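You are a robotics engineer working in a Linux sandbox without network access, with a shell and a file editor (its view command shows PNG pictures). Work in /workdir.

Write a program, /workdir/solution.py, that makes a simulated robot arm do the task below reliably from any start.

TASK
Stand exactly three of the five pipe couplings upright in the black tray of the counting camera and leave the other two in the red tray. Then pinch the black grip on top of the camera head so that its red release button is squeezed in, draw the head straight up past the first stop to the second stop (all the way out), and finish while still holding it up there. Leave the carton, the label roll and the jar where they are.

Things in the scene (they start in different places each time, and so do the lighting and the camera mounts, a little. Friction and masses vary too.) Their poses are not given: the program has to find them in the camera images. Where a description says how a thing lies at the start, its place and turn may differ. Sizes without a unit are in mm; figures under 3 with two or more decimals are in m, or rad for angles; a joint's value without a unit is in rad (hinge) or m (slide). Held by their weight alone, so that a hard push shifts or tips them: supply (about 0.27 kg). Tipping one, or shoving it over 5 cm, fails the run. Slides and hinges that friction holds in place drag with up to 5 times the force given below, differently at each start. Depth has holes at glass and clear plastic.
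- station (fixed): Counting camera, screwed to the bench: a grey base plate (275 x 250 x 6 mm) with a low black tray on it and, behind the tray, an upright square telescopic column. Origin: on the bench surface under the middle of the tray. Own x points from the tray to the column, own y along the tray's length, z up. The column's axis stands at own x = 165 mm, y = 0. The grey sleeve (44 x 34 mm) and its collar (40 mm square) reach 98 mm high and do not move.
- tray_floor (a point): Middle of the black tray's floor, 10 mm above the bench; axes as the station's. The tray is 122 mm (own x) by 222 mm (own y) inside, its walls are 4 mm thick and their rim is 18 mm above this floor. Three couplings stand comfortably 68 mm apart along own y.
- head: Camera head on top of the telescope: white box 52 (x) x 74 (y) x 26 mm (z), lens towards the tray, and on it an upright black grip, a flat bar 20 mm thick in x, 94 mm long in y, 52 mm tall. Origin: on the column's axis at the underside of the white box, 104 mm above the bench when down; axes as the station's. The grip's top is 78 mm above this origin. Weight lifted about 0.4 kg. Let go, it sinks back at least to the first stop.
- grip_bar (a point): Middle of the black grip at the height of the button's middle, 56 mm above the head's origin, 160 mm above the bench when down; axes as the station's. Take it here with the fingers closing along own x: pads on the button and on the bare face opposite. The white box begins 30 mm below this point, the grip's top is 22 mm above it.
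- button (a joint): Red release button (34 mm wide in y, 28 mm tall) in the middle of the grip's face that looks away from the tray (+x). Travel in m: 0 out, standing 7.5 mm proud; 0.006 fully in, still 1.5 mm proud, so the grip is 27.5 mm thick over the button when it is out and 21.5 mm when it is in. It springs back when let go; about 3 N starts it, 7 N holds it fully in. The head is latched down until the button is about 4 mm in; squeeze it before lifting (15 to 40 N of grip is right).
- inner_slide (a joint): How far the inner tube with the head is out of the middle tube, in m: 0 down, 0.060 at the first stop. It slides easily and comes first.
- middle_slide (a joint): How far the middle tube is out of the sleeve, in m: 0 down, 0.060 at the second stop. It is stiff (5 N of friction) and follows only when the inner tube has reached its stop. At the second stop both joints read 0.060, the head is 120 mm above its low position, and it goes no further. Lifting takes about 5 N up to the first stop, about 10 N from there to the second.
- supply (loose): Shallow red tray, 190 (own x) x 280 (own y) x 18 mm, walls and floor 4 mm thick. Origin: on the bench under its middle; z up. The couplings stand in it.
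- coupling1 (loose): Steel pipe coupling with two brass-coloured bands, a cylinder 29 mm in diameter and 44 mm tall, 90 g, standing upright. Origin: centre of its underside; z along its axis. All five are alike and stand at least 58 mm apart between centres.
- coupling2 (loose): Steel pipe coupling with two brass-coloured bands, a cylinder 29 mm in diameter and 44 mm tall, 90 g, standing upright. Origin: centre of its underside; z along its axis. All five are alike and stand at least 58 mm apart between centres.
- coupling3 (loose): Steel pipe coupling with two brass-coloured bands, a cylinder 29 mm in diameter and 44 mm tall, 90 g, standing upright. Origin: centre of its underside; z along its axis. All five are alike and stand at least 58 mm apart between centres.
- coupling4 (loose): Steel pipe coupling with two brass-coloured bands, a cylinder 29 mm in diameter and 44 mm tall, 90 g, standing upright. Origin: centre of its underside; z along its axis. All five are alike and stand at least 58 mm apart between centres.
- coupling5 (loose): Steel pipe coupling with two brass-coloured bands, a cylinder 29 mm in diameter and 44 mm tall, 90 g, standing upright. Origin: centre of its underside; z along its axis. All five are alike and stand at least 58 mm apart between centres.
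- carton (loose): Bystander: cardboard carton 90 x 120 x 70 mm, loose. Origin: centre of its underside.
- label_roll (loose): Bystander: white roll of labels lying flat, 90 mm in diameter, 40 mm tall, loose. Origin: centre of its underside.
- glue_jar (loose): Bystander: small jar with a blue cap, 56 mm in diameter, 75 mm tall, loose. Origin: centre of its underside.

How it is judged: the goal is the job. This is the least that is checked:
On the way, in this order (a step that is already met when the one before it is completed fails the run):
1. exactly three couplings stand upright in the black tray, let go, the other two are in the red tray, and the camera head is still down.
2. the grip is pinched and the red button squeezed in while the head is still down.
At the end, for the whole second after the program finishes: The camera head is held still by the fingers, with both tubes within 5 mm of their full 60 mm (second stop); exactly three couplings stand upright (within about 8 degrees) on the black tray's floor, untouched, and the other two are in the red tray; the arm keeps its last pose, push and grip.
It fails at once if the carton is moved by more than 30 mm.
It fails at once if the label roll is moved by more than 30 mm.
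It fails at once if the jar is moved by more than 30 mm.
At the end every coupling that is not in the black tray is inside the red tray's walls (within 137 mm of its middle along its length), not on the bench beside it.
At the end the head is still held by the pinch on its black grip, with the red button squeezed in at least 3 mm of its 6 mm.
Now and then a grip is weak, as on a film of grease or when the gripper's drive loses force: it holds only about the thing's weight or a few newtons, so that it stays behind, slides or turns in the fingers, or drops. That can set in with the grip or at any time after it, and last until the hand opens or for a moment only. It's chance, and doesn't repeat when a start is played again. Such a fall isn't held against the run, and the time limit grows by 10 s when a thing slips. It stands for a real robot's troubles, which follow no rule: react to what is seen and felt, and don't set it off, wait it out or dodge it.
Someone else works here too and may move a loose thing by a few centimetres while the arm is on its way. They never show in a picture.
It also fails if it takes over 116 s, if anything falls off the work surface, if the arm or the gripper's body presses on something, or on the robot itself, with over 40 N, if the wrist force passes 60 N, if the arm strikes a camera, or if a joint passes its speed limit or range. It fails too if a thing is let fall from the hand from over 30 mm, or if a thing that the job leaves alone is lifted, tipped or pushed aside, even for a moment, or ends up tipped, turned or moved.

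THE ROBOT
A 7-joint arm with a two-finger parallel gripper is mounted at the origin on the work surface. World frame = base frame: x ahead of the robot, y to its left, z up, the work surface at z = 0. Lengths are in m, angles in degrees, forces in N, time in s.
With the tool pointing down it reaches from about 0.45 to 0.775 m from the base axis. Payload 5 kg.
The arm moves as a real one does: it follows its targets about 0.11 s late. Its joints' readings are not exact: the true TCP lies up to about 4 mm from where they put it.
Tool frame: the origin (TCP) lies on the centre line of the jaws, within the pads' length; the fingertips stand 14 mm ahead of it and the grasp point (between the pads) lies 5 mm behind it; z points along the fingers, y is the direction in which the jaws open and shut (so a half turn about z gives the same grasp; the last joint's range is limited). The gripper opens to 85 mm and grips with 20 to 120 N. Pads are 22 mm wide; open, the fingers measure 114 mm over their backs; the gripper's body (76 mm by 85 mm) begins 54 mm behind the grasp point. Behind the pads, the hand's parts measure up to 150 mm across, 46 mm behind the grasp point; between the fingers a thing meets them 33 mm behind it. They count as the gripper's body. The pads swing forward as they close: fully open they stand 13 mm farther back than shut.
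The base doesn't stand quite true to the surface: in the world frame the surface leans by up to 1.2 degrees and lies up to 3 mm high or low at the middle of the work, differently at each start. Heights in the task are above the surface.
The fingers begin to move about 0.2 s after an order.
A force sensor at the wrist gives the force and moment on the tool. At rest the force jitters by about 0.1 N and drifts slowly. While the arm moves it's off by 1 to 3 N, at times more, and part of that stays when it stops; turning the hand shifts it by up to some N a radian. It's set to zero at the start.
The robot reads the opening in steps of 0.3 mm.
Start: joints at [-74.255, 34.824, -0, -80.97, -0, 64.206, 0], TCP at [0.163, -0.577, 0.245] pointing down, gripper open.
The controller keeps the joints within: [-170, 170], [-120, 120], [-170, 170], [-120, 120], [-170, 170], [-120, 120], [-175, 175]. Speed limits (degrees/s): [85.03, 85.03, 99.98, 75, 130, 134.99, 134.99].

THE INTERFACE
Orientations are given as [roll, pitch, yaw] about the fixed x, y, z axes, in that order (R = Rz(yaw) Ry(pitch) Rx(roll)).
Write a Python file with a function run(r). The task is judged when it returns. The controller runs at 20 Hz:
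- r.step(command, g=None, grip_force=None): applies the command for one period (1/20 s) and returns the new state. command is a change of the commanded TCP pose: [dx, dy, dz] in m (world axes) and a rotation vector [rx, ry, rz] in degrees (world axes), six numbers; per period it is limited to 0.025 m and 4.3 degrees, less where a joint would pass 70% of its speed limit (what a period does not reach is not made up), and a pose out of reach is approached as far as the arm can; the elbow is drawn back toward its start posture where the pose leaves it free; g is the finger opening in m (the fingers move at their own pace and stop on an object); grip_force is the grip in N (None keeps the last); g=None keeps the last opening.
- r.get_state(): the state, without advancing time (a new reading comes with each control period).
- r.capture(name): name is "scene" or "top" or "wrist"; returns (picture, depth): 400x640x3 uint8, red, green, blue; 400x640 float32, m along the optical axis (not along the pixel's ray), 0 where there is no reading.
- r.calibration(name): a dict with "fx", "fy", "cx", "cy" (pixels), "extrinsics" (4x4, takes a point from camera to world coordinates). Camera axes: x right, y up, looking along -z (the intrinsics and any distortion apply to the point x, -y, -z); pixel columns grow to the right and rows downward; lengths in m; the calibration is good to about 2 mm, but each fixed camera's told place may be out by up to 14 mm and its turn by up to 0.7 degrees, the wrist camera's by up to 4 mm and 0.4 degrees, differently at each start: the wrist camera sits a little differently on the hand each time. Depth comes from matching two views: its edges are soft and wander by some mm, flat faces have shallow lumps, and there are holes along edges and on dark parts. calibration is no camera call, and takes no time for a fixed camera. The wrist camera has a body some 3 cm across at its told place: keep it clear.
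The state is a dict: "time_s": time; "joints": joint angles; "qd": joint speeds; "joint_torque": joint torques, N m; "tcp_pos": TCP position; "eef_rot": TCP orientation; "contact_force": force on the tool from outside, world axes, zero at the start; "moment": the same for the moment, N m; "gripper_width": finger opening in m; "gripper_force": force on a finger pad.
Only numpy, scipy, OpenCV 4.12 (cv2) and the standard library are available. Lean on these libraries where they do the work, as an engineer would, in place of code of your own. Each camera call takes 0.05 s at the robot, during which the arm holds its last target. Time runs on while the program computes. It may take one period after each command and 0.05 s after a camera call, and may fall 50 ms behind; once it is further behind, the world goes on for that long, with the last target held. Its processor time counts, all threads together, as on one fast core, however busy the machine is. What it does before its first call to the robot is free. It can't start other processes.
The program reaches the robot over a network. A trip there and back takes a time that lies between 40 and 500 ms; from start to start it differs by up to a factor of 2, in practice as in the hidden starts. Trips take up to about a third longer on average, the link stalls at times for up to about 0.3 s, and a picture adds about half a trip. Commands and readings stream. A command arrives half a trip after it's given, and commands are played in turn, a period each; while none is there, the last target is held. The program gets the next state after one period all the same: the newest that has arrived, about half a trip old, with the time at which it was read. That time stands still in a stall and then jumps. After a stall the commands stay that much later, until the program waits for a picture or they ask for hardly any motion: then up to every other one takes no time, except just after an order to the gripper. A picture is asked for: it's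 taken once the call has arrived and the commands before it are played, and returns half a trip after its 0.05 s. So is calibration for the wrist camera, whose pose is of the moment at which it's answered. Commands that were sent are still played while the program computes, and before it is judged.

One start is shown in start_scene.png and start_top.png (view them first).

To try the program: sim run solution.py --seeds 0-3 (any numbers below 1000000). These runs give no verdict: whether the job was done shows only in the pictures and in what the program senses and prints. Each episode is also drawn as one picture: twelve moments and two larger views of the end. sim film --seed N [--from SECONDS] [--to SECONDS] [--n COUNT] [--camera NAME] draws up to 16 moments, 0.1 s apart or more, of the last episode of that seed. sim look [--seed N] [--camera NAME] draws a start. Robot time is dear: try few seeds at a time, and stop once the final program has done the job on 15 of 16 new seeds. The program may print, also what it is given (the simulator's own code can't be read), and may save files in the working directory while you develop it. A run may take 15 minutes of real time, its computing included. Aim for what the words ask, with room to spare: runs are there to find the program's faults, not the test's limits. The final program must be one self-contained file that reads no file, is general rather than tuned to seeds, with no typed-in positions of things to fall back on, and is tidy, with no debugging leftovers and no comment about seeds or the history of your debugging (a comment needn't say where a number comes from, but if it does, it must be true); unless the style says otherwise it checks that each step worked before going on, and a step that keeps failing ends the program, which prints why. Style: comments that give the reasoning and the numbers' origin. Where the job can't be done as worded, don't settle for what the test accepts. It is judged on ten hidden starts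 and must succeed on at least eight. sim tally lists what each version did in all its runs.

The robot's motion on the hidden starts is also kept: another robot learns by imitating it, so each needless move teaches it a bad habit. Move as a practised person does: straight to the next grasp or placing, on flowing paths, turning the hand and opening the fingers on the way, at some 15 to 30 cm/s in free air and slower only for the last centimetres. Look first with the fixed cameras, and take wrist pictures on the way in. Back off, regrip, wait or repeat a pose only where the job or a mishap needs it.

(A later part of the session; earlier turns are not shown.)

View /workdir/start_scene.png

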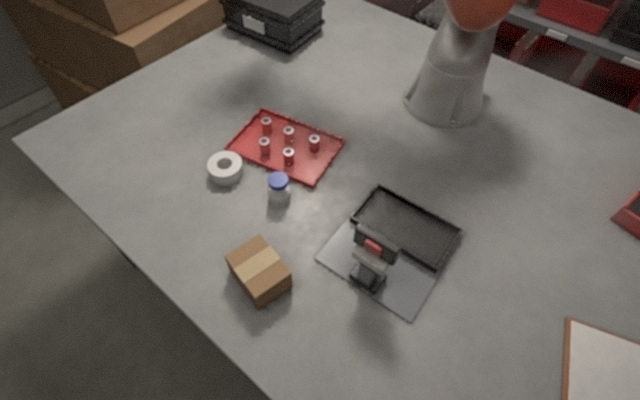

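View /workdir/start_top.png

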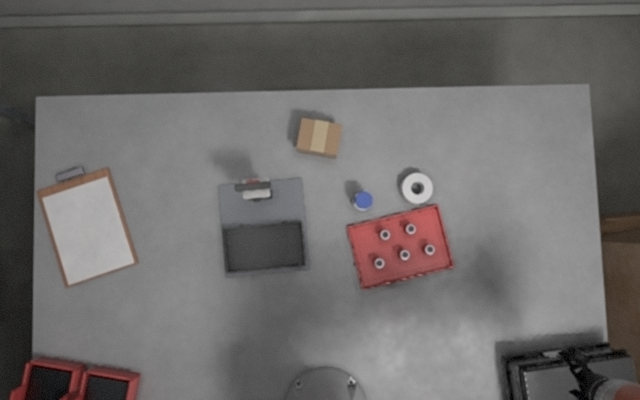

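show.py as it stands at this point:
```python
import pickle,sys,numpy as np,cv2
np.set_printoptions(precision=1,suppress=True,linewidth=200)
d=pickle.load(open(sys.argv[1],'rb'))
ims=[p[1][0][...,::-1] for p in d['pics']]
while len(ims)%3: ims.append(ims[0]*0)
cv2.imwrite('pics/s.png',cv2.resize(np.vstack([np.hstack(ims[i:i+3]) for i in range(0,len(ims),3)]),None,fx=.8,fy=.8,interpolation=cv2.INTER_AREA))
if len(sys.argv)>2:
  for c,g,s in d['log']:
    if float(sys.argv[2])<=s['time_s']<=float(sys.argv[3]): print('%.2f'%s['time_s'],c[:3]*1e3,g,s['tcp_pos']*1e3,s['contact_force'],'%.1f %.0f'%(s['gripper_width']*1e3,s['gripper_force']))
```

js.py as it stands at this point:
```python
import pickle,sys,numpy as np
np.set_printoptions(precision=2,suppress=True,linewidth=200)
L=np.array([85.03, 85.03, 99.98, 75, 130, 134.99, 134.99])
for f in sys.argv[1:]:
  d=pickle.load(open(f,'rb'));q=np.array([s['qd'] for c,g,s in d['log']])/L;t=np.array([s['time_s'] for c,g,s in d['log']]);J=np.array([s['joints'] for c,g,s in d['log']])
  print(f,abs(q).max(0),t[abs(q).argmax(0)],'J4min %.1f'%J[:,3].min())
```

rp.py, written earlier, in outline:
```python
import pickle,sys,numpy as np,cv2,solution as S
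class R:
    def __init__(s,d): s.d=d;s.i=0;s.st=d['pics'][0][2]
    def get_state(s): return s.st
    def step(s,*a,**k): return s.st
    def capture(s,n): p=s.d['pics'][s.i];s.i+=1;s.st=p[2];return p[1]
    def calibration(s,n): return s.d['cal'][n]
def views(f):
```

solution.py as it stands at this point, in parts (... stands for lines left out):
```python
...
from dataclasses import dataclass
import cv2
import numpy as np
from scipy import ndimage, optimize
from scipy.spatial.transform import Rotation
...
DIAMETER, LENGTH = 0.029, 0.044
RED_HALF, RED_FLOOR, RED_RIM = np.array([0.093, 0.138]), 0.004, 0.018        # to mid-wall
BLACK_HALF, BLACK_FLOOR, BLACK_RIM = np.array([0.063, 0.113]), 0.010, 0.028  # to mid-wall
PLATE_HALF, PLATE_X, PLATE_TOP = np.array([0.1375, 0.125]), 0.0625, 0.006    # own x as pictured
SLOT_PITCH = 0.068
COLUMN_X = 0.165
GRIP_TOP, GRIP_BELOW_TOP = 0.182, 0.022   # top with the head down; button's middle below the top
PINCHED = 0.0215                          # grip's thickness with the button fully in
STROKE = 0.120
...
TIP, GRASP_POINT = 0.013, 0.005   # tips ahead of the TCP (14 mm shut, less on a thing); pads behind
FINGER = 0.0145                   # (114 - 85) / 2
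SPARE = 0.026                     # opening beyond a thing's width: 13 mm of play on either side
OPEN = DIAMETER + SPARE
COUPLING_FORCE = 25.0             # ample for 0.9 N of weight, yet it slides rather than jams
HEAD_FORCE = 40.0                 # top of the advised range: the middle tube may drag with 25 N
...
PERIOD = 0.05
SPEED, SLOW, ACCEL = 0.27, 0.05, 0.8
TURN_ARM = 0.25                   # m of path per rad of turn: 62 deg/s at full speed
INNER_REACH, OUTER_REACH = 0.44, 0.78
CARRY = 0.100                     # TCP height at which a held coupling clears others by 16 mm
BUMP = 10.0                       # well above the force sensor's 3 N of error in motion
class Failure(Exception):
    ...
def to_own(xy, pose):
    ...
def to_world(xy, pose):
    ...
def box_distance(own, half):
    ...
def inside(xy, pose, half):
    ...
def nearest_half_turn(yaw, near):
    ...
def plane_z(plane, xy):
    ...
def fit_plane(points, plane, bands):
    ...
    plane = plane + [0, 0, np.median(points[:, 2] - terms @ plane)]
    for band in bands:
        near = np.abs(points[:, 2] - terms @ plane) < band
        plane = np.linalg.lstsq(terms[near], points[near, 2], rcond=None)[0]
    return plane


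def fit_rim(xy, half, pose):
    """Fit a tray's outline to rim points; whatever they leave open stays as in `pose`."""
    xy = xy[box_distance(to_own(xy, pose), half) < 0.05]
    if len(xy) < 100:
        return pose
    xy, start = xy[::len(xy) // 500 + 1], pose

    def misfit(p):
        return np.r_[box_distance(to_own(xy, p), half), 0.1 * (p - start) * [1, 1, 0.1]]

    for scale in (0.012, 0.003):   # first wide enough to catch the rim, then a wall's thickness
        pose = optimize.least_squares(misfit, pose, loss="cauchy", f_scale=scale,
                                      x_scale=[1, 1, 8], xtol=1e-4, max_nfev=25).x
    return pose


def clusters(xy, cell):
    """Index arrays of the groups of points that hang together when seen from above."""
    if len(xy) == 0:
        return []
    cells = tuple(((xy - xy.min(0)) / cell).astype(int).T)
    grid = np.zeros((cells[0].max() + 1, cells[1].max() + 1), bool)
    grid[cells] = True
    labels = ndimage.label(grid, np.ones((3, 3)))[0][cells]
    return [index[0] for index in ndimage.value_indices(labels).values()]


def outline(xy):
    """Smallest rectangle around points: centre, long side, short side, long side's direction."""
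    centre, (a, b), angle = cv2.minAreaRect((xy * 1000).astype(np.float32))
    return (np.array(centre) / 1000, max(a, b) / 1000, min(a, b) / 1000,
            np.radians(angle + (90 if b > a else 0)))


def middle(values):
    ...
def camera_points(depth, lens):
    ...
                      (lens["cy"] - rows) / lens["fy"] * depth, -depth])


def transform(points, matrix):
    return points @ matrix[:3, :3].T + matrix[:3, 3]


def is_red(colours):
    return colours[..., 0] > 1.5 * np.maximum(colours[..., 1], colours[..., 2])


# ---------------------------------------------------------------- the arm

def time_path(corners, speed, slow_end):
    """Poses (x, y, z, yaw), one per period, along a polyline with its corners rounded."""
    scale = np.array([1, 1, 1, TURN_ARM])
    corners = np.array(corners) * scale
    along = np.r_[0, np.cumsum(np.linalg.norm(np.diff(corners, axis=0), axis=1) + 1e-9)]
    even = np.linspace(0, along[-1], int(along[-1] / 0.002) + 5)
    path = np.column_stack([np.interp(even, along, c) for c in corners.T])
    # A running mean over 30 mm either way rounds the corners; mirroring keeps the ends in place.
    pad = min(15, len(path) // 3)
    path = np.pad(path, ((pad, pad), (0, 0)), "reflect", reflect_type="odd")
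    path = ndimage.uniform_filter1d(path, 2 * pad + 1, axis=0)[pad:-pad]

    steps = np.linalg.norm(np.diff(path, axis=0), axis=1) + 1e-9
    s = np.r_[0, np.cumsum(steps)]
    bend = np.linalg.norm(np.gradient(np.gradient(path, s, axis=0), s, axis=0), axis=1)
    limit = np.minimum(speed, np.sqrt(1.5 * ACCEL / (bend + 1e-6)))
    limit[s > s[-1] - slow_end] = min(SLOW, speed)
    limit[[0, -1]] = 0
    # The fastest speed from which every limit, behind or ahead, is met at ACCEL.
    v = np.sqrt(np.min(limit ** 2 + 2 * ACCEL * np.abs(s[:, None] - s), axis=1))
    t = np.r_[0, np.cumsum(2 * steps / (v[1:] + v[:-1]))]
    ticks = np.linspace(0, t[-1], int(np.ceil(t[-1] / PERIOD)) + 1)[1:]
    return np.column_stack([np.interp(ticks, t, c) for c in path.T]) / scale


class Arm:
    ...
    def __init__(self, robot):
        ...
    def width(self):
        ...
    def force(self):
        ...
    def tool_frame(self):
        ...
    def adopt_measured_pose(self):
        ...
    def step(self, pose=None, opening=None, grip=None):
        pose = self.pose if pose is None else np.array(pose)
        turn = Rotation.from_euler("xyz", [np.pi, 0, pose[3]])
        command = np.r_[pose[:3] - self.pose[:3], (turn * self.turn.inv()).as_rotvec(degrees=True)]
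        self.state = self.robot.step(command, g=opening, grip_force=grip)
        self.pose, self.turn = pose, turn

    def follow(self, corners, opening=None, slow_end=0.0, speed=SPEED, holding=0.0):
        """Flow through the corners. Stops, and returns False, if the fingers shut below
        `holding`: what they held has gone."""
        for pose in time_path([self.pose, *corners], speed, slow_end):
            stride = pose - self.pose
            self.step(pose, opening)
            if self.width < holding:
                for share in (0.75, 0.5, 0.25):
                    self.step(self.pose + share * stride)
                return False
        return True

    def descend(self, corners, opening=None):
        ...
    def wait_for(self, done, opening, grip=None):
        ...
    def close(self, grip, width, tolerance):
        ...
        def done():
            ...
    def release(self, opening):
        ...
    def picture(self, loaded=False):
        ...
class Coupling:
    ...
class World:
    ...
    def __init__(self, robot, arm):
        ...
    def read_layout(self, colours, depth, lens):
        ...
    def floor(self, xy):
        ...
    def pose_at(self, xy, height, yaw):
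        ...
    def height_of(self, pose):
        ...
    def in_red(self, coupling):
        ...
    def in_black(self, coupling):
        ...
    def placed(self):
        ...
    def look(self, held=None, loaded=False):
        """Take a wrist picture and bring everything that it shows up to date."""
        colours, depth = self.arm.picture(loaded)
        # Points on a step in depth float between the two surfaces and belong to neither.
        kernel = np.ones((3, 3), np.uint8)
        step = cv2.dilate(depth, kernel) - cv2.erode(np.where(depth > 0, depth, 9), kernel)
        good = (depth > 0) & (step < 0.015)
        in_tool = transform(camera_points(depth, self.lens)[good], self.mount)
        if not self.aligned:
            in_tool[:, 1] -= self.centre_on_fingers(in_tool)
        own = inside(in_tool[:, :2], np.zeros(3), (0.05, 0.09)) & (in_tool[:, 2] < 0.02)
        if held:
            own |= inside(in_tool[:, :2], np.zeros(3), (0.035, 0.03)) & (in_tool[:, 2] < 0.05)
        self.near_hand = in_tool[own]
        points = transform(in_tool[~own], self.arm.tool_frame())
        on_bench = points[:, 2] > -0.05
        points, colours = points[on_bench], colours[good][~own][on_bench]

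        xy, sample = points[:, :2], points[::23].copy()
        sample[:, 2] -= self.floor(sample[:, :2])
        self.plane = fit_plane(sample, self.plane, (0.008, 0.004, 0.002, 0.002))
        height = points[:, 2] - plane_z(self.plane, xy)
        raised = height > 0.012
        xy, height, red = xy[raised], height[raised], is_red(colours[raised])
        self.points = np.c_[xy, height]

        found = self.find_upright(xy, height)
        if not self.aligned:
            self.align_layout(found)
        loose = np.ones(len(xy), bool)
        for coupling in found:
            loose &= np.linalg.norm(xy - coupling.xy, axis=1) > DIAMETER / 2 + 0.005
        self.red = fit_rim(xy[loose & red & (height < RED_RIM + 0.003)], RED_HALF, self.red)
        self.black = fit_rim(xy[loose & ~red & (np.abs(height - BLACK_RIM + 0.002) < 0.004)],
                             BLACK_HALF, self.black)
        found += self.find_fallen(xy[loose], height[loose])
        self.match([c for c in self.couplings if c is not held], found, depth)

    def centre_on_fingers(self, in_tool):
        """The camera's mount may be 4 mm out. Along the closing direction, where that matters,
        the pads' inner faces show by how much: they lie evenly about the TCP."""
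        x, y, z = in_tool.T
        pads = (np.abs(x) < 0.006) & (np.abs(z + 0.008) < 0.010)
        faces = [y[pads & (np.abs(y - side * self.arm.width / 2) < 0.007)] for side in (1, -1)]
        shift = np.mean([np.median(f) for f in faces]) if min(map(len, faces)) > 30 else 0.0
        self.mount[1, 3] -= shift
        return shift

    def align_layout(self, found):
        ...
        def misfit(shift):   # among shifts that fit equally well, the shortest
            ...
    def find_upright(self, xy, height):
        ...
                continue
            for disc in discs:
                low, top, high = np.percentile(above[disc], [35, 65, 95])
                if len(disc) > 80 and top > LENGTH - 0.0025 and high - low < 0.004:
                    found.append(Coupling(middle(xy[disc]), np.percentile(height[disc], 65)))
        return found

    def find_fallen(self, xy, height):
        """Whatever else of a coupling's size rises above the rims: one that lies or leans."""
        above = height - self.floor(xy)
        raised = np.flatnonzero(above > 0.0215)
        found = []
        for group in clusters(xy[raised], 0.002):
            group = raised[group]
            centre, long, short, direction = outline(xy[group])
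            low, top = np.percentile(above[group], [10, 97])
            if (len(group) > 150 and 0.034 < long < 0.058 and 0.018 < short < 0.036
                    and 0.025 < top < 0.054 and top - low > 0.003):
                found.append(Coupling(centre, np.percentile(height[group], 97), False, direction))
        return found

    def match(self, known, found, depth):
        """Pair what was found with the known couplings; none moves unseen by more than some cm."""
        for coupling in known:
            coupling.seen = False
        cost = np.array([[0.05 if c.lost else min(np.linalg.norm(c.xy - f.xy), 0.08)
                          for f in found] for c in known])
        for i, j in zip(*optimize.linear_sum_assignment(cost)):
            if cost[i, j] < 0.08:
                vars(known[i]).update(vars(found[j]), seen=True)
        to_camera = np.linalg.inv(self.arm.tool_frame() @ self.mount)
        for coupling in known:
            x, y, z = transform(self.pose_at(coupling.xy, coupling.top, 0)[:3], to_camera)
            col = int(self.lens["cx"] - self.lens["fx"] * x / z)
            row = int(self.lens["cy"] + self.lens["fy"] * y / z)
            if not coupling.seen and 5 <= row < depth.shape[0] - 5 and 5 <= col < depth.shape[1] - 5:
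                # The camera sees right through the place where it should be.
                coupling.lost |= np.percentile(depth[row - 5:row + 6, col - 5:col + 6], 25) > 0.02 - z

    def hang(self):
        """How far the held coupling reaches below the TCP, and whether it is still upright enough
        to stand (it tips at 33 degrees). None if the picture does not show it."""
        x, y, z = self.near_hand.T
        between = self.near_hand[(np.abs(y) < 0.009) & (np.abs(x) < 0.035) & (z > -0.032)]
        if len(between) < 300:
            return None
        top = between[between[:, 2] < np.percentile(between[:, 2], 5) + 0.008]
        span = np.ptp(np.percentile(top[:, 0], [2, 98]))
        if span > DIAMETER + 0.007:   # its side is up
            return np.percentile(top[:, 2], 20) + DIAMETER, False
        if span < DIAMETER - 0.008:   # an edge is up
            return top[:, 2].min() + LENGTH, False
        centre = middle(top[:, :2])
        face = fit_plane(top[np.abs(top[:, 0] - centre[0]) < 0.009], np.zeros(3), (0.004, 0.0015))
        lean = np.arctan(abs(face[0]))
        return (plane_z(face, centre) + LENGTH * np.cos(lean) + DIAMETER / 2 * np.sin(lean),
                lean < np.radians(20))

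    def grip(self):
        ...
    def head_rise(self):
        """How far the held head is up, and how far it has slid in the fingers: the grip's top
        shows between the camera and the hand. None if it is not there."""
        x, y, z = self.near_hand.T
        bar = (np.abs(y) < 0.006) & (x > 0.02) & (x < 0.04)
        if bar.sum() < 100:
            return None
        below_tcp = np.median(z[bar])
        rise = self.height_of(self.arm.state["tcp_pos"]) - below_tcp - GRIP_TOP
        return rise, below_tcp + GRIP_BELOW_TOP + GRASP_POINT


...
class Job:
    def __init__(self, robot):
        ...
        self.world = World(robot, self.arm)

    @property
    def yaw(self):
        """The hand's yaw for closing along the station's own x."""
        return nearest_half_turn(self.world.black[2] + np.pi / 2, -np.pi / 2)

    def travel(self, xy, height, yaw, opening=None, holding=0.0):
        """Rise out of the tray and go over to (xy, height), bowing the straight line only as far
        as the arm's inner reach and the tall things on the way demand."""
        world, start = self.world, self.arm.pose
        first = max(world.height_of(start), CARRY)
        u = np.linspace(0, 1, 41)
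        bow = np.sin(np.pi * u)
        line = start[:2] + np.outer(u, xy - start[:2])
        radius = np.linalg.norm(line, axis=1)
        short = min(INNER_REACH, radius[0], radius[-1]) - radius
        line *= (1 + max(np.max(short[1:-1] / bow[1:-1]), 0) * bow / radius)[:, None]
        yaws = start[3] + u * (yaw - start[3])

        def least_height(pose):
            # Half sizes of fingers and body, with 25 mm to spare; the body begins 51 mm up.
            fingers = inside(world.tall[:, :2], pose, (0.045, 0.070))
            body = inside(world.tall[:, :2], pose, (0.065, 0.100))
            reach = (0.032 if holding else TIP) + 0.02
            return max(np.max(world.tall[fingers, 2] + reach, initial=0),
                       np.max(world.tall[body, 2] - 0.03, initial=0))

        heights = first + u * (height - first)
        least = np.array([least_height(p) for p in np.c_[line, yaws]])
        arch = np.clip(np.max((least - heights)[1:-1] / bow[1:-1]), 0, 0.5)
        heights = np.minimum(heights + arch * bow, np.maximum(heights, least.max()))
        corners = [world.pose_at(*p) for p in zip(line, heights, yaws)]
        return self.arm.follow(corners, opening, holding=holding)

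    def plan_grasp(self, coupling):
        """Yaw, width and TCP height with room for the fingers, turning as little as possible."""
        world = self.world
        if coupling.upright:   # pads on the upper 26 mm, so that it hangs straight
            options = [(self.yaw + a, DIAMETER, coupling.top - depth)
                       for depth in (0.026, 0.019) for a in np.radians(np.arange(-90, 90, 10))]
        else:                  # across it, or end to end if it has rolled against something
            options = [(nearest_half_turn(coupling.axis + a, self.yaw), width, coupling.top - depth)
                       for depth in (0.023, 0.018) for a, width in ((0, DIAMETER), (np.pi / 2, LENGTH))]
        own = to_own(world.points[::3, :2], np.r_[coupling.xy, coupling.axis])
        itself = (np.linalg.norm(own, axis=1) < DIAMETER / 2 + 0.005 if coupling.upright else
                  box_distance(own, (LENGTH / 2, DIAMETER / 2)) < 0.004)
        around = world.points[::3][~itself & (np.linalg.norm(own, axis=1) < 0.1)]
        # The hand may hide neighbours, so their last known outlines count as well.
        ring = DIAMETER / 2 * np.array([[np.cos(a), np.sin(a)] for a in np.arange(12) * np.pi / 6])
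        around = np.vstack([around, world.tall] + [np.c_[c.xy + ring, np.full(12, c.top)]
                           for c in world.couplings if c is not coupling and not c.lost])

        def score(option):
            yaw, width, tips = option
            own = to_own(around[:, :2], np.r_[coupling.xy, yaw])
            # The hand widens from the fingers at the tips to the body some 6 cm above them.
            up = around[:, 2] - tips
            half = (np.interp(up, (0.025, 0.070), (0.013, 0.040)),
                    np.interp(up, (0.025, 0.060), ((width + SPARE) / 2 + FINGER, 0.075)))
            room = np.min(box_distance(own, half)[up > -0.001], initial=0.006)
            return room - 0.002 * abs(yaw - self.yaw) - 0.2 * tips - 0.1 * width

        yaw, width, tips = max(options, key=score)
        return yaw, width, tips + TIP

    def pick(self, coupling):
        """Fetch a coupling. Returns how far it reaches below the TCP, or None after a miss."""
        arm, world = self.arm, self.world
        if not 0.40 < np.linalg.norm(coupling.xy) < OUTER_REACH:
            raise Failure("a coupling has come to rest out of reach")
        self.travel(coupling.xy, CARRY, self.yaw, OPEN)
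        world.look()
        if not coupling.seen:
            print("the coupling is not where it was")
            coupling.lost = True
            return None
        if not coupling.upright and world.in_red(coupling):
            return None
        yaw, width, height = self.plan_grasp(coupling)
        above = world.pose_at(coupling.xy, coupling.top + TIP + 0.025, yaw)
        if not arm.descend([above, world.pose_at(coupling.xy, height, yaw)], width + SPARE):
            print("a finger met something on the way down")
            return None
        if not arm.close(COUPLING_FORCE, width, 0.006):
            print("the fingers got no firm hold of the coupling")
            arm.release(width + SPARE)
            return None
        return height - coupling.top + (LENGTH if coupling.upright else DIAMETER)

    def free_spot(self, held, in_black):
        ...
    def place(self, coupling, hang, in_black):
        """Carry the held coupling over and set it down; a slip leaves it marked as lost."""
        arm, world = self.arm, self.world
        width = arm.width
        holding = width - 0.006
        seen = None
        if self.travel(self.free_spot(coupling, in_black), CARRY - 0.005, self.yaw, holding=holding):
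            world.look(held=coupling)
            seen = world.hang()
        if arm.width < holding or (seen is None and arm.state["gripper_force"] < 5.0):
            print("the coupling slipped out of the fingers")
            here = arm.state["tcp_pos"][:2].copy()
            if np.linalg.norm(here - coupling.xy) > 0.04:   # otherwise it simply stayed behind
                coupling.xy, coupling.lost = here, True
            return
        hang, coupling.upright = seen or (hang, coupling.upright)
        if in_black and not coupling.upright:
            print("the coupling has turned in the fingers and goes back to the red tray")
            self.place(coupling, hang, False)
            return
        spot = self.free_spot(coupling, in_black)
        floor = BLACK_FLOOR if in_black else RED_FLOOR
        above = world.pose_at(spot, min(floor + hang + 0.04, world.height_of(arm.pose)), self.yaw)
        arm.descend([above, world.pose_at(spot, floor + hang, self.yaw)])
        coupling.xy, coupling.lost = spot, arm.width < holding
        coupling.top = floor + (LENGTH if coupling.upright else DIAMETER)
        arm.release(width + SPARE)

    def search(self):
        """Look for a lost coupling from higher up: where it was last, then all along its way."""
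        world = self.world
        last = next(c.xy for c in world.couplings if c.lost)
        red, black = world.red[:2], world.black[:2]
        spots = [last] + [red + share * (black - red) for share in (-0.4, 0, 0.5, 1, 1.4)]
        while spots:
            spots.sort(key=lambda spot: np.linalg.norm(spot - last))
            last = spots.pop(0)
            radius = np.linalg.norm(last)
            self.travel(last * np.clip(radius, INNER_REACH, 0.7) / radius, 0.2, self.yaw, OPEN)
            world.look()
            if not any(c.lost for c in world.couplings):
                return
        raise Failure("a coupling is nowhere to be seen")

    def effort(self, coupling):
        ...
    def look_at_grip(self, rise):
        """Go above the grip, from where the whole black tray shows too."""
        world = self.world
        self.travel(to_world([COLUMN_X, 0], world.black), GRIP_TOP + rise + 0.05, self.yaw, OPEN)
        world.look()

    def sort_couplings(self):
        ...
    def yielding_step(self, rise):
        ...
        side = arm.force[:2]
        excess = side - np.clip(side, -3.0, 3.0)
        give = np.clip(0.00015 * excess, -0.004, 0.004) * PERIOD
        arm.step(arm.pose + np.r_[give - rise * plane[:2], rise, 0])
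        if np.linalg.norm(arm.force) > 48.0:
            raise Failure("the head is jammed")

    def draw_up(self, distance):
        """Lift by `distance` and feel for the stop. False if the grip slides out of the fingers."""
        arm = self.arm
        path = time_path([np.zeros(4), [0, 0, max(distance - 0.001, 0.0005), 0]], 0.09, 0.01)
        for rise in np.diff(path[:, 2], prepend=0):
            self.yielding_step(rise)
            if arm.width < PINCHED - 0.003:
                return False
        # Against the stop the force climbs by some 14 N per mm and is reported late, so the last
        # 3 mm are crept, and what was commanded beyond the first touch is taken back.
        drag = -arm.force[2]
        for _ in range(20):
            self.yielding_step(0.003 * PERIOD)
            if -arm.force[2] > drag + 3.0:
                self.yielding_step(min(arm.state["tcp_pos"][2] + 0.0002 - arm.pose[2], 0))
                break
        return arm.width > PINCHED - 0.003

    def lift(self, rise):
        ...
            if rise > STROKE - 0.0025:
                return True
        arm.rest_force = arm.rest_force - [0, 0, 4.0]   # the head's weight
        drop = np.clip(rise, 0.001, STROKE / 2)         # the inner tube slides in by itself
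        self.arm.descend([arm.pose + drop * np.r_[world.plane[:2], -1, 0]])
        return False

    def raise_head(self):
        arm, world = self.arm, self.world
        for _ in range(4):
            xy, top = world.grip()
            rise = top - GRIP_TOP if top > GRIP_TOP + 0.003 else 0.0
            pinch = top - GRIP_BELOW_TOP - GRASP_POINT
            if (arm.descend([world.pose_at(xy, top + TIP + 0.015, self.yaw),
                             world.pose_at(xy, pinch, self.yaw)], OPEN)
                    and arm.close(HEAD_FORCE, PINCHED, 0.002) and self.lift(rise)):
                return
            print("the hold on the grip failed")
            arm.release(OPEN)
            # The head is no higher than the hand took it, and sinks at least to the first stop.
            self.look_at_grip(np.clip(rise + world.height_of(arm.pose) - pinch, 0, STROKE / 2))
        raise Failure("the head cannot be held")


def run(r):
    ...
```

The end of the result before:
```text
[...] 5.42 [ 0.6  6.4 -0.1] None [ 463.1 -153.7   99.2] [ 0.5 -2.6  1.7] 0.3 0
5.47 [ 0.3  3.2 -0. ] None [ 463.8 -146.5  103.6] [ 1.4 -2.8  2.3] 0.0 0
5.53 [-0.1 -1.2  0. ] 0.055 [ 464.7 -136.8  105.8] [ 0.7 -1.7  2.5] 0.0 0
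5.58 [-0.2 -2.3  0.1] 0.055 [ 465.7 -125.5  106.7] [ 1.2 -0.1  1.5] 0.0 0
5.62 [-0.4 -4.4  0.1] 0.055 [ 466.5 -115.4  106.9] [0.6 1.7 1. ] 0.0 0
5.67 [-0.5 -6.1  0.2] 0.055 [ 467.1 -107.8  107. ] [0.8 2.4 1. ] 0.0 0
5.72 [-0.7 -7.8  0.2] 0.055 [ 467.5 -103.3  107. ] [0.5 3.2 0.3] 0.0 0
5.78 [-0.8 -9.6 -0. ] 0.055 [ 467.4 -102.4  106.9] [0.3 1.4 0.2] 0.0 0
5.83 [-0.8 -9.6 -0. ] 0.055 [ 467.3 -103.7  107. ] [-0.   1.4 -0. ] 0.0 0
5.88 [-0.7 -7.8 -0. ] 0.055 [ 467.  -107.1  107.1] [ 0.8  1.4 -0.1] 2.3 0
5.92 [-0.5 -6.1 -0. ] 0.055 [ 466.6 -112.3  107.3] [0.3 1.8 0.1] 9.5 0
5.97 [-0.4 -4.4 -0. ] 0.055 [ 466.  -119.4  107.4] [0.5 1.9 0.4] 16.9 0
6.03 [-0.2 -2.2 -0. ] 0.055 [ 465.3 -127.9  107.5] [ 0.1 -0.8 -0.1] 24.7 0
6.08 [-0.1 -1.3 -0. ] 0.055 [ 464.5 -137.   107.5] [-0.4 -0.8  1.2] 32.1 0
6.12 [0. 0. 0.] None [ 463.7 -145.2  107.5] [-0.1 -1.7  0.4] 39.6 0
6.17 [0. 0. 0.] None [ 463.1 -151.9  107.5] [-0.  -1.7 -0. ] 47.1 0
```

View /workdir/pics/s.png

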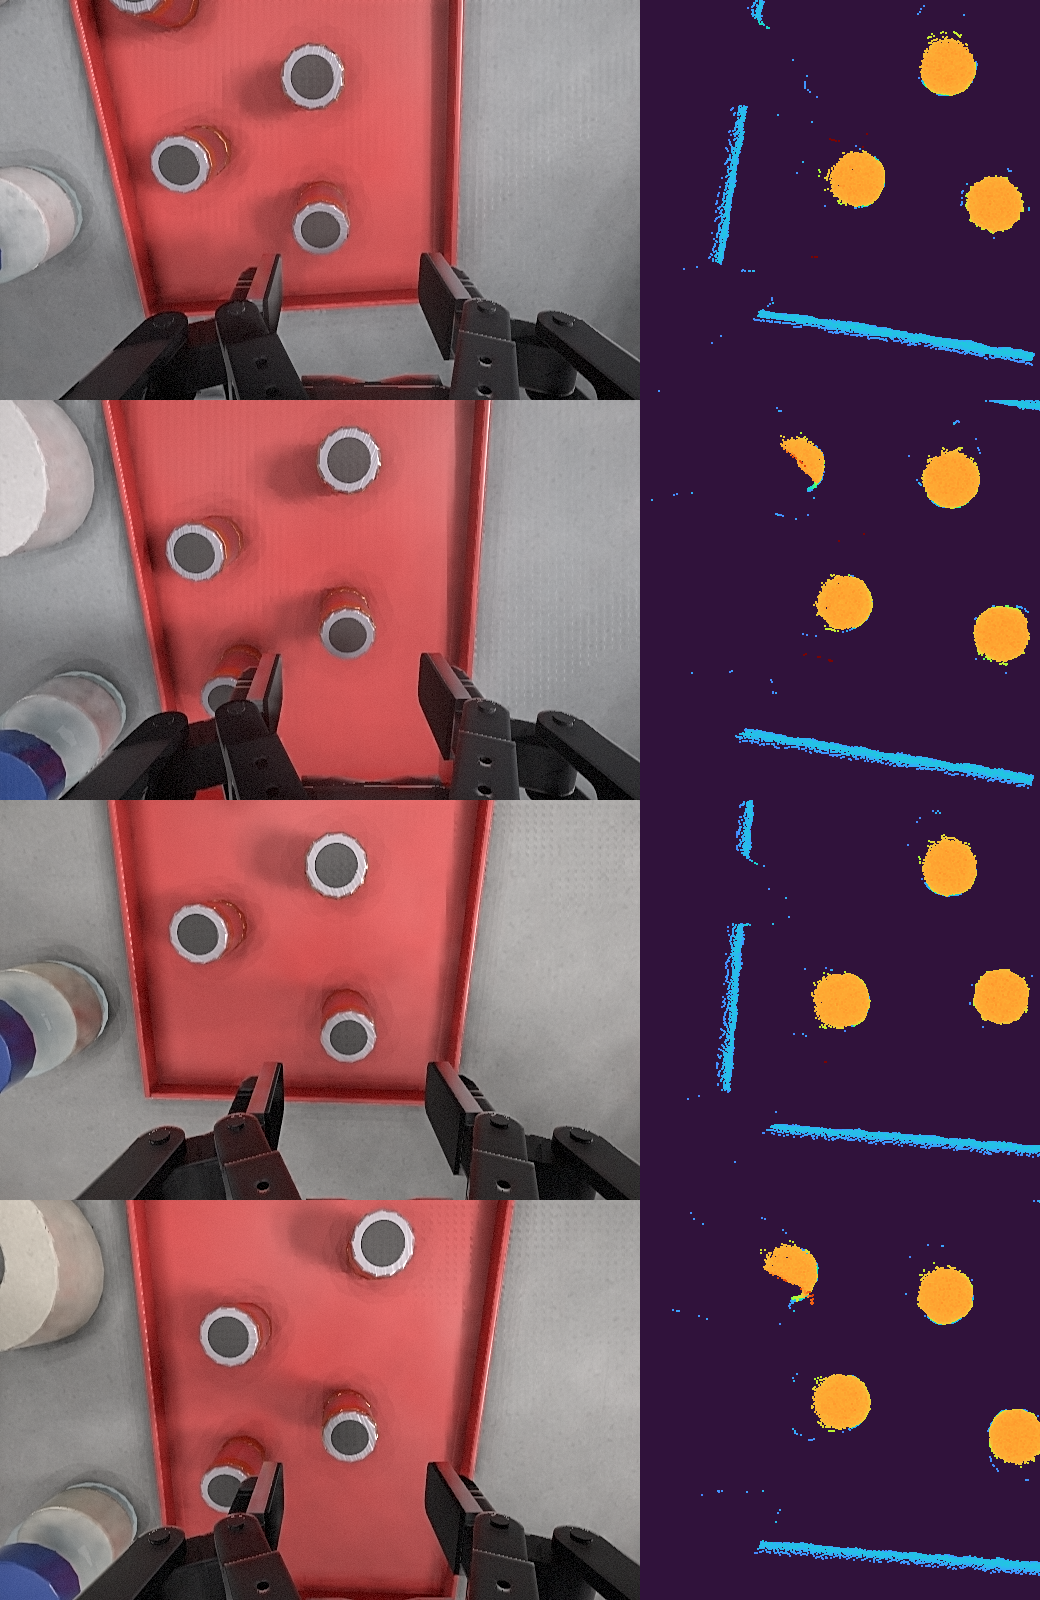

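```bash
cd /workdir; python3 show.py rec/r2211323.pkl 35.7 37.3; echo; python3 show.py rec/r2210591.pkl 9.0 9.9; echo;python3 show.py rec/r2210295.pkl 28.6 30.5;  python3 js.py rec/*.pkl
```

```text
35.71 [ 0.  -0.   0.1] None [ 590.7 -175.1  259. ] [ -0.8  -0.  -15.9] 20.7 41
35.76 [ 0.  -0.   0.1] None [ 590.7 -175.1  261.8] [ -0.6   0.2 -16.7] 20.7 41
35.81 [ 0.  -0.   0.1] None [ 590.7 -175.1  264.2] [ -0.2  -0.1 -16.1] 20.7 41
35.86 [ 0.  -0.   0.1] None [ 590.7 -175.2  266.1] [ -0.2   0.  -16.2] 20.7 41
35.91 [ 0.  -0.   0.1] None [ 590.7 -175.3  267.6] [ -0.5   0.1 -15.7] 20.7 41
35.96 [ 0.  -0.   0.1] None [ 590.7 -175.3  268.3] [ -0.4  -0.1 -16. ] 20.7 41
36.01 [ 0.  -0.   0.1] None [ 590.7 -175.2  268.5] [ -0.3  -0.  -16.3] 20.7 41
36.06 [ 0.  -0.   0.1] None [ 590.7 -175.2  268.8] [ -0.2   0.1 -16.5] 20.7 41
36.11 [ 0.  -0.   0.1] None [ 590.7 -175.3  268.9] [ -0.1   0.  -16.4] 20.7 41
36.16 [ 0.  -0.   0.1] None [ 590.6 -175.2  269.1] [ -0.2   0.2 -16.3] 20.7 41
36.21 [ 0.  -0.   0.1] None [ 590.7 -175.3  269.2] [ -0.2  -0.  -16.3] 20.7 41
36.26 [ 0.  -0.   0.1] None [ 590.6 -175.3  269.4] [ -0.2   0.1 -16.2] 20.7 41
36.31 [ 0.  -0.   0.1] None [ 590.6 -175.3  269.5] [ -0.    0.2 -16.2] 20.7 41
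36.36 [ 0.  -0.   0.1] None [ 590.7 -175.2  269.7] [ -0.2   0.1 -16.2] 20.7 41
36.41 [ 0.  -0.   0.1] None [ 590.6 -175.2  269.8] [ -0.   -0.1 -16.4] 20.7 41
36.46 [ 0.  -0.   0.1] None [ 590.7 -175.3  270. ] [ -0.2   0.  -16.4] 20.7 41
36.51 [ 0.  -0.   0.1] None [ 590.6 -175.3  270.1] [ -0.2   0.1 -16.3] 20.7 41
36.56 [ 0.  -0.   0.1] None [ 590.6 -175.3  270.3] [ -0.1   0.  -16.2] 20.7 41
36.61 [ 0.  -0.   0.1] None [ 590.7 -175.2  270.4] [ -0.2  -0.1 -16.2] 20.7 41
36.66 [0. 0. 0.] None [ 590.6 -175.3  270.5] [ -0.3  -0.  -16.3] 20.7 41
36.71 [0. 0. 0.] None [ 590.7 -175.2  270.7] [  0.   -0.1 -20.2] 20.7 40
37.14 [0. 0. 0.] None [ 590.5 -175.2  270.9] [  1.4  -0.2 -29.4] 20.7 40
37.19 [0. 0. 0.] None [ 590.5 -175.2  270.9] [  1.2  -0.4 -29.4] 20.7 40
37.24 [0. 0. 0.] None [ 590.5 -175.3  270.8] [  1.2  -0.4 -29.3] 20.7 40
37.29 [0. 0. 0.] None [ 590.5 -175.2  270.8] [  1.2  -0.4 -29.5] 20.7 40

9.00 [ 0.   0.  -2.4] None [476.  240.1  69.7] [-0.   0.6 -2.6] 27.0 25
9.06 [ 0.   0.  -2.4] None [475.8 240.1  64.9] [-0.4  0.7 -1.3] 27.0 25
9.10 [ 0.   0.  -1.9] None [475.8 240.1  62.2] [ 0.1  0.3 -0.7] 27.0 25
9.16 [ 0.   0.  -1.2] None [475.8 240.2  59.1] [-0.2  0.6 -0.6] 27.0 25
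9.21 [0. 0. 0.] 0.052978 [475.9 240.1  56.6] [-0.1  0.8 -0.5] 27.0 25
9.26 [0. 0. 0.] 0.052978 [475.9 240.2  54.2] [ 0.2  0.3 -1. ] 27.0 25
9.31 [0. 0. 0.] 0.052978 [475.9 240.1  52.1] [-0.2  0.7 -1.2] 27.0 25
9.36 [0. 0. 0.] 0.052978 [475.8 240.1  50.4] [ 0.   0.5 -1.3] 27.0 25
9.40 [0. 0. 0.] 0.052978 [475.8 240.1  49.7] [-0.6 -1.1  6.7] 27.0 26
9.46 [0. 0. 0.] 0.052978 [476.  240.   49.5] [-3.6 -2.3 17.7] 27.0 27
9.51 [0. 0. 0.] 0.052978 [476.  240.1  49.5] [-0.8  0.   7.9] 27.6 10
9.56 [0. 0. 0.] 0.052978 [476.  240.2  49.3] [-0.3  0.5  0.1] 34.2 0
9.61 [-0.   0.   1.4] 0.055 [475.9 240.1  49.2] [-0.2  0.5  0. ] 41.6 0
9.65 [0.  0.  2.5] 0.055 [475.9 240.2  49.2] [-0.2  0.5  0.2] 47.9 0
9.71 [0.  0.  4.8] 0.055 [475.9 240.2  49.2] [-0.1  0.5  0.1] 52.8 0
9.76 [0.  0.  6.7] 0.055 [475.9 240.1  49.3] [-0.3  0.4 -0.4] 53.1 0
9.81 [-0.  -0.1  8.6] 0.055 [475.8 240.1  49.9] [ 0.1  0.3 -0.7] 53.1 0
9.86 [-0.1 -1.5  9.9] 0.055 [475.8 240.1  51.6] [-0.5  0.3 -1. ] 53.1 0

28.63 [-0.1 -0.   3.8] None [ 577.7 -189.1  238.1] [  1.7   0.  -14.7] 21.0 42
28.68 [-0.1 -0.   2.6] None [ 577.7 -189.1  242.5] [  1.8   0.5 -14.3] 21.0 42
28.73 [-0.1 -0.   2.4] None [ 577.5 -189.1  246.2] [  2.    0.5 -14.1] 21.0 42
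28.77 [-0.1 -0.   2.4] None [ 577.5 -189.2  250.6] [  2.3   0.3 -13.5] 21.0 42
28.82 [-0.  -0.   1.8] None [ 577.4 -189.2  254.9] [  1.5   0.4 -14.1] 21.0 42
28.88 [-0.  -0.   1.2] None [ 577.3 -189.3  258.9] [  2.    0.8 -13.2] 21.0 42
28.93 [-0.  -0.   0.1] None [ 577.2 -189.3  262.7] [  1.4   0.2 -13.7] 21.0 42
28.98 [-0.  -0.   0.1] None [ 577.2 -189.3  265.4] [  2.    0.  -13.4] 21.0 42
29.03 [-0.  -0.   0.1] None [ 577.1 -189.2  267.8] [  1.8   0.  -13.4] 21.0 42
29.07 [-0.  -0.   0.1] None [ 577.1 -189.3  269.5] [  1.7   0.2 -13.3] 21.0 42
29.13 [-0.  -0.   0.1] None [ 577.  -189.3  271.2] [  1.7   0.3 -12.8] 21.0 42
29.18 [-0.  -0.   0.1] None [ 577.1 -189.3  271.9] [  1.7   0.5 -13.2] 21.0 42
29.23 [-0.  -0.   0.1] None [ 577.  -189.3  272.2] [  1.8   0.4 -13.3] 21.0 42
29.27 [-0.  -0.   0.1] None [ 577.  -189.3  272.4] [  2.    0.2 -13.3] 21.0 42
29.33 [-0.  -0.   0.1] None [ 577.  -189.3  272.6] [  2.    0.2 -13.2] 21.0 42
29.38 [-0.  -0.   0.1] None [ 577.  -189.3  272.8] [  1.9   0.4 -13.2] 21.0 42
29.43 [-0.  -0.   0.1] None [ 577.  -189.3  272.9] [  2.1   0.4 -13.2] 21.0 42
29.48 [-0.  -0.   0.1] None [ 577.  -189.3  273. ] [  2.    0.5 -13.3] 21.0 42
29.53 [-0.  -0.   0.1] None [ 577.  -189.3  273.2] [  1.9   0.4 -13.3] 21.0 42
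29.58 [-0.  -0.   0.1] None [ 577.  -189.3  273.3] [  2.1   0.4 -13.3] 21.0 42
29.63 [-0.  -0.   0.1] None [ 577.  -189.4  273.5] [  2.1   0.4 -13.4] 21.0 42
29.68 [-0.  -0.   0.1] None [ 577.  -189.3  273.6] [  2.2   0.4 -13.4] 21.0 42
29.73 [-0.  -0.   0.1] None [ 577.  -189.3  273.7] [  2.1   0.5 -13.3] 21.0 42
29.78 [-0.  -0.   0.1] None [ 577.  -189.3  273.9] [  2.2   0.4 -13.5] 21.0 42
29.83 [-0.  -0.   0.1] None [ 577.  -189.3  274.1] [  2.2   0.4 -16.1] 21.0 42
29.88 [-0.  -0.   0.1] None [ 576.9 -189.3  274.1] [  2.5   0.3 -17.9] 21.0 42
29.93 [ 0.   0.  -1.2] None [ 576.8 -189.3  274.1] [  3.    0.1 -20.4] 21.0 42
29.98 [0. 0. 0.] None [ 576.9 -189.3  274.2] [  3.    0.2 -22.8] 21.0 42
30.03 [0. 0. 0.] None [ 576.8 -189.2  274.2] [  3.5   0.2 -25.7] 21.0 42
30.41 [0. 0. 0.] None [ 577.  -189.3  274. ] [ 1.5  0.4 -8.5] 21.0 42
30.46 [0. 0. 0.] None [ 577.  -189.3  274. ] [ 1.6  0.4 -8.4] 21.0 42
rec/r2198433.pkl [0.39 0.32 0.14 0.7  0.1  0.28 0.37] [ 7.1  28.1  16.64 28.15 16.64 27.6   7.24] J4min -109.7
rec/r2210295.pkl [0.41 0.33 0.07 0.68 0.05 0.3  0.29] [ 3.42 24.46 19.38 25.15 19.38 24.66  3.42] J4min -116.7
rec/r2210591.pkl [0.41 0.31 0.14 0.69 0.1  0.29 0.44] [ 2.7  30.21 26.12 30.16 26.07 29.61 27.27] J4min -114.7
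rec/r2211323.pkl [0.4  0.32 0.1  0.66 0.08 0.3  0.41] [ 3.08 31.17  8.01 31.87  8.01 31.37  8.81] J4min -114.2
rec/r2213370.pkl [0.4  0.31 0.1  0.7  0.07 0.27 0.39] [10.84 46.7  10.79 46.7  10.74 46.44 11.09] J4min -109.4
```

```bash
cd /workdir; head -9 edit1.py > eh.py; python3 - <<'E'
s=open('eh.py').read(); open('eh.py','w').write(s[:s.index('rep("TURN')] if 'rep("TURN' in s else s)
E
cat eh.py > edit2.py; cat >> edit2.py <<'E'
between('def fit_rim','def clusters','''def fit_rim(xy, half, start):
    """Fit a tray's outline to rim points; whatever they leave open stays as in `start`."""
    xy = xy[box_distance(to_own(xy, start), half) < 0.05]
    if len(xy) < 100:
        return start
    xy, pose = xy[::len(xy) // 500 + 1], start

    def misfit(p):
        return np.r_[box_distance(to_own(xy, p), half), 0.1 * (p - start) * [1, 1, 0.1]]

    for scale in (0.012, 0.003):   # first wide enough to catch the rim, then a wall's thickness
        pose = optimize.least_squares(misfit, pose, loss="cauchy", f_scale=scale,
                                      x_scale=[1, 1, 8], xtol=1e-4, max_nfev=25).x
    # Only a wall that is in view, away from its corners, fixes the direction across it.
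    beyond = np.abs(to_own(xy, pose)) - half
    fixed = np.sum((np.abs(beyond) < 0.004) & (beyond[:, ::-1] < -0.01), axis=0) > 15
    if not fixed.any():
        return start
    return np.r_[to_world(to_own(start[:2], pose) * ~fixed, pose), pose[2]]


''')
between('def outline','def outline','''def without_specks(points):
    """Drop stray depth readings: a surface puts many points into each 4 mm cube."""
    cubes = np.floor(points / 0.004).astype(np.int64) @ [1 << 24, 1 << 12, 1]
    _, cube, count = np.unique(cubes, return_inverse=True, return_counts=True)
    return points[count[cube] > 5]


''')
between('        # Points on a step in depth','        xy, sample = points','''        # Points on a step in depth float between the two surfaces and belong to neither.
        step = cv2.dilate(depth, square(3)) - cv2.erode(np.where(depth > 0, depth, 9), square(3))
        in_tool = transform(camera_points(depth, self.lens), self.mount)
        own = (depth > 0) & inside(in_tool[..., :2], np.zeros(3), (0.05, 0.09)) & (in_tool[..., 2] < 0.02)
        if held:
            own |= inside(in_tool[..., :2], np.zeros(3), (0.035, 0.03)) & (in_tool[..., 2] < 0.05)
        self.near_hand = in_tool[own & (step < 0.015)]
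        if not self.aligned:
            in_tool[..., 1] -= self.centre_on_fingers()
        good = (depth > 0) & (step < 0.035 * depth) & (cv2.dilate(own.view(np.uint8), square(7)) == 0)
        # What touches the hand's outline or the picture's border may be cut off by it.
        cut = cv2.dilate(own.view(np.uint8), square(19), borderValue=1)[good] > 0
        points, colours = transform(in_tool[good], self.arm.tool_frame()), colours[good]

''')
rep("        xy, sample = points[:, :2], points[::23].copy()\n","        xy, sample = points[:, :2], points[::23]\n        sample = sample[np.abs(sample[:, 2] - plane_z(self.plane, sample[:, :2])) < 0.04]\n")
rep("xy, height, red = xy[raised], height[raised], is_red(colours[raised])","xy, height, red, cut = xy[raised], height[raised], is_red(colours[raised]), cut[raised]")
rep("self.find_fallen(xy[loose], height[loose])","self.find_fallen(xy[loose], height[loose], cut[loose])")
rep("if c is not held], found, depth)","if c is not held], found)")
rep("def centre_on_fingers(self, in_tool):","def centre_on_fingers(self):")
rep("x, y, z = in_tool.T","x, y, z = self.near_hand.T")
rep("def is_red(",'''def square(size):
    return np.ones((size, size), np.uint8)


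def is_red(''')
rep("def find_fallen(self, xy, height):","def find_fallen(self, xy, height, cut):")
between("            low, top = np.percentile(above[group], [10","                found.append(Coupling(centre",'''            low, top = np.percentile(above[group], [25, 97])
            level_end = top > LENGTH - 0.008 and top - low < 0.005
            if (len(group) > 150 and cut[group].mean() < 0.03 and not level_end
                    and 0.034 < long < 0.058 and 0.018 < short < 0.036 and 0.025 < top < 0.054):
''')
rep("def match(self, known, found, depth):","def match(self, known, found):")
between("        to_camera = np.linalg.inv","    def hang","\n")
between("        own = to_own(world.points[::3, :2]","        # The hand may hide",'''        around = without_specks(world.points[np.linalg.norm(world.points[:, :2] - coupling.xy, axis=1) < 0.1])
        own = to_own(around[:, :2], np.r_[coupling.xy, coupling.axis])
        itself = (np.linalg.norm(own, axis=1) < DIAMETER / 2 + 0.007 if coupling.upright else
                  box_distance(own, (LENGTH / 2, DIAMETER / 2)) < 0.005)
        around = around[~itself][::3]
''')
rep("def travel(self, xy, height, yaw, opening=None, holding=0.0):","def travel(self, xy, height, opening=None, holding=0.0, speed=SPEED):")
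rep("u * (yaw - start[3])","u * (self.yaw - start[3])")
rep("self.arm.follow(corners, opening, holding=holding)","self.arm.follow(corners, opening, speed, holding)")
rep("def follow(self, corners, opening=None, slow_end=0.0, speed=SPEED, holding=0.0):","def follow(self, corners, opening=None, speed=SPEED, holding=0.0):")
rep("time_path([self.pose, *corners], speed, slow_end)","time_path([self.pose, *corners], speed)")
rep("def time_path(corners, speed, slow_end):","def time_path(corners, speed, slow_end=0.0):")
rep("self.travel(coupling.xy, CARRY, self.yaw, OPEN)","self.travel(coupling.xy, CARRY, OPEN)")
rep("CARRY - 0.005, self.yaw, holding","CARRY - 0.005, holding")
rep("0.2, self.yaw, OPEN)","0.2, OPEN)")
rep("        self.travel(to_world([COLUMN_X, 0], world.black), GRIP_TOP + rise + 0.05, self.yaw, OPEN)",
"        # Up and outward is all elbow, the slowest joint, hence the lower speed.\n        self.travel(to_world([COLUMN_X, 0], world.black), GRIP_TOP + rise + 0.05, OPEN, speed=0.21)")
rep("        arm.descend([above, world.pose_at(spot, floor + hang, self.yaw)])",
"        # 1 mm high, which is about the error of the picture: it touches without being pressed.\n        arm.descend([above, world.pose_at(spot, floor + hang + 0.001, self.yaw)])")
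between('    def draw_up','    def raise_head','''    def pinched(self):
        """The pads press, and on the button pushed in: the bare bar is 1.5 mm thinner, and the
        opening reads up to 1 mm low under load."""
        arm = self.arm
        return -0.0017 < arm.width - PINCHED < 0.002 and arm.state["gripper_force"] > HEAD_FORCE / 2

    def slide(self, distance, go_on):
        """Move along the column for as long as go_on() holds."""
        path = time_path([np.zeros(4), [0, 0, distance, 0]], 0.075, 0.005)
        for rise in np.diff(path[:, 2], prepend=0):
            self.yielding_step(rise)
            if not go_on():
                return False
        return True

    def draw_up(self, distance):
        """Lift by `distance` and feel for the stop. Ends early if the pinch gives way."""
        arm = self.arm
        if not self.slide(max(distance - 0.001, 0.0005), self.pinched):
            return
        # Against the stop the force climbs by some 18 N per mm and is reported late, so the last
        # 3 mm are crept, and the overshoot that the delay causes is taken back.
        drag = -arm.force[2]
        for _ in range(20):
            self.yielding_step(0.003 * PERIOD)
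            if -arm.force[2] > drag + 3.0:
                break
        self.yielding_step(-0.0007)

    def lift(self, start):
        """Draw the pinched head from `start` to the second stop, making up for any slide that the
        picture shows. If the hold is too poor, lower the head so that it can be let go."""
        arm, world = self.arm, self.world
        rise, base = start, arm.pose[2] - start
        for _ in range(3):
            self.draw_up(STROKE - rise)
            world.look(loaded=True)
            rise, slid = world.head_rise() or (0.0, np.inf)
            # After sliding 20 mm the pads cover only the button's upper half.
            if slid > 0.02 or not self.pinched():
                break
            if rise > STROKE - 0.0025:
                return True
        rest = max(start, arm.pose[2] - base - STROKE / 2)   # the stiff middle tube stays out
        if rise > rest + 0.005:
            self.slide(rest - rise, lambda: arm.force[2] < BUMP / 2)
        return False

''')
open('solution.py','w').write(s)
E
python3 edit2.py; cat > rp2.py <<'E'
from rp import *
import glob,time
for f in sys.argv[1:]:
    print(f)
    for k,j,w,held,near,pic in views(f):
        x=''
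        if not held and near.seen and w.arm.state['tcp_pos'][2]<.15:
            t=time.time();g=j.plan_grasp(near);x='dyaw %.0f h %.0f %dms'%((g[0]-j.yaw)*57.3,g[2]*1e3,(time.time()-t)*1e3)
        print(k,'R',w.red*[1e3,1e3,57.3],'B',w.black*[1e3,1e3,57.3],' '.join('%s(%.0f,%.0f)'%('U' if c.upright else 'F',*c.xy*1e3) for c in w.couplings if c.seen and c is not held),x)
E
python3 rp2.py rec/*.pkl
```

```text
rec/r2198433.pkl
1 R [ 517.5 -142.7  167.1] B [510.6 193.1 -12.2] U(497,-138) U(514,-62) U(573,-114) dyaw 0 h 35 5ms
2 R [ 517.5 -142.7  167.1] B [511.3 193.7 -11.8]  
3 R [ 518.1 -144.2  167.2] B [511.3 193.7 -11.8] U(553,-187) U(498,-140) U(574,-117) dyaw 0 h 35 6ms
4 R [ 518.1 -144.2  167.2] B [510.9 194.9 -11.3] U(524,262) 
5 R [ 516.3 -143.8  167.5] B [510.9 194.9 -11.3] U(478,-215) U(551,-187) U(496,-140) dyaw 0 h 35 4ms
6 R [ 516.3 -143.8  167.5] B [510.6 194.6 -11.5] U(510,197) 
7 R [ 516.3 -143.8  167.5] B [512.6 194.3 -11.6] U(500,129) U(527,259) U(514,198) 
8 R [ 516.3 -143.8  167.5] B [511.8 194.1 -11.7] U(499,129) U(526,259) U(512,197) 
rec/r2210295.pkl
1 R [467.4 154.  170.4] B [ 413.7 -194.7    3.7] U(508,102) U(426,77) dyaw 0 h 35 4ms
2 R [467.4 154.  170.4] B [ 415.8 -192.9    2.5]  
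3 R [469.3 154.  170.3] B [ 415.8 -192.9    2.5] U(510,102) U(519,182) dyaw 0 h 36 6ms
4 R [469.3 154.  170.3] B [ 416.3 -192.9    2.4] U(433,-260) 
5 R [468.4 154.2 170.8] B [ 416.3 -192.9    2.4] U(459,237) U(446,159) U(517,184) dyaw 0 h 35 4ms
6 R [468.4 154.2 170.8] B [ 416.8 -192.9    2.4] U(431,-194) 
7 R [468.6 152.8 169.8] B [ 418.2 -192.5    2.5] U(434,-195) U(436,-260) U(431,-127) 
8 R [468.6 152.8 169.8] B [ 417.6 -192.5    2.3] U(433,-194) U(436,-260) U(430,-126) 
rec/r2210591.pkl
1 R [ 456.2 -174.1  171. ] B [464.8 172.5 -13.2] U(438,-164) U(450,-96) U(505,-141) dyaw 0 h 36 5ms
2 R [ 456.2 -174.1  171. ] B [462.2 173.  -11.6]  
3 R [ 455.3 -173.9  171.1] B [462.2 173.  -11.6] U(436,-167) U(497,-220) U(421,-245) dyaw 0 h 35 5ms
4 R [ 455.3 -173.9  171.1] B [461.3 173.2 -11.6]  
5 R [ 456.5 -176.   170.8] B [461.3 173.2 -11.6] U(499,-220) U(506,-144) dyaw 0 h 35 5ms
6 R [ 456.5 -176.   170.8] B [460.7 174.1 -11.8]  
7 R [ 456.5 -176.   170.8] B [462.9 173.1 -11.7] U(464,171) U(478,238) U(450,108) 
8 R [ 456.5 -176.   170.8] B [462.3 172.5 -11.6] U(463,172) U(477,238) U(449,108) 
rec/r2211323.pkl
1 R [532.  149.2 167.1] B [ 422.3 -143.8   -7.4] U(497,75) dyaw 0 h 35 4ms
2 R [532.  149.2 167.1] B [ 424.9 -151.2   -5.9]  
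3 R [533.8 149.4 167. ] B [ 424.9 -151.2   -5.9] U(587,171) U(565,103) dyaw 0 h 36 5ms
4 R [533.8 149.4 167. ] B [ 425.3 -151.2   -6.1] U(428,-221) 
5 R [518.   84.3 167.5] B [ 425.3 -151.2   -6.1] U(587,171) U(516,155) dyaw 0 h 35 4ms
6 R [519.   84.1 167.5] B [ 425.3 -151.2   -6.1] U(587,173) U(528,232) U(517,157) dyaw 0 h 36 5ms
7 R [519.   84.1 167.5] B [ 425.6 -151.2   -6.3] U(435,-153) 
8 R [477.  112.6  77.3] B [ 426.7 -151.1   -6.1] U(430,-221) U(444,-87) U(437,-153) 
9 R [477.  112.6  77.3] B [ 426.1 -150.9   -6.2] U(429,-221) U(443,-87) U(436,-154) 
rec/r2213370.pkl
1 R [ 481.6 -249.1  175.4] B [499.  237.3  -3.4] U(528,-217) U(464,-243) U(462,-163) dyaw 0 h 35 4ms
2 R [ 481.3 -250.3  175.4] B [499.  237.3  -3.4] U(528,-218) U(464,-244) U(462,-165) dyaw 0 h 35 5ms
3 R [ 481.3 -250.3  175.4] B [505.3 238.8  -3.4]  
4 R [ 480.7 -250.2  175.5] B [505.3 238.8  -3.4] U(516,-296) U(446,-331) U(464,-245) dyaw 0 h 35 5ms
5 R [ 480.7 -250.2  175.6] B [505.3 238.8  -3.4] U(516,-296) U(447,-331) U(464,-245) dyaw 0 h 35 5ms
6 R [ 480.7 -250.2  175.6] B [504.8 239.6  -3.3] U(508,308) 
7 R [ 480.7 -250.2  175.6] B [505.5 238.9  -3.3] U(506,241) U(510,308) dyaw 0 h 41 5ms
8 R [ 480.7 -250.2  175.6] B [505.2 238.2  -3.4] U(506,240) 
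9 R [ 481.6 -248.8  175.2] B [505.2 238.2  -3.4] U(517,-298) U(528,-220) U(447,-333) dyaw 0 h 35 7ms
10 R [ 481.6 -248.8  175.2] B [504.1 239.7  -3.4] U(504,239) 
11 R [ 481.6 -248.8  175.2] B [504.8 240.3  -3.4] U(502,174) U(506,239) U(509,305) dyaw 0 h 41 6ms
12 R [ 481.6 -248.8  175.2] B [504.6 237.9  -3.3] U(501,173) U(508,306) 
13 R [ 481.6 -248.8  175.2] B [506.6 238.6  -3.3] U(504,173) U(507,237) U(511,305) 
14 R [ 481.6 -248.8  175.2] B [506.1 239.   -3.3] U(503,173) U(507,237) U(512,305)
```

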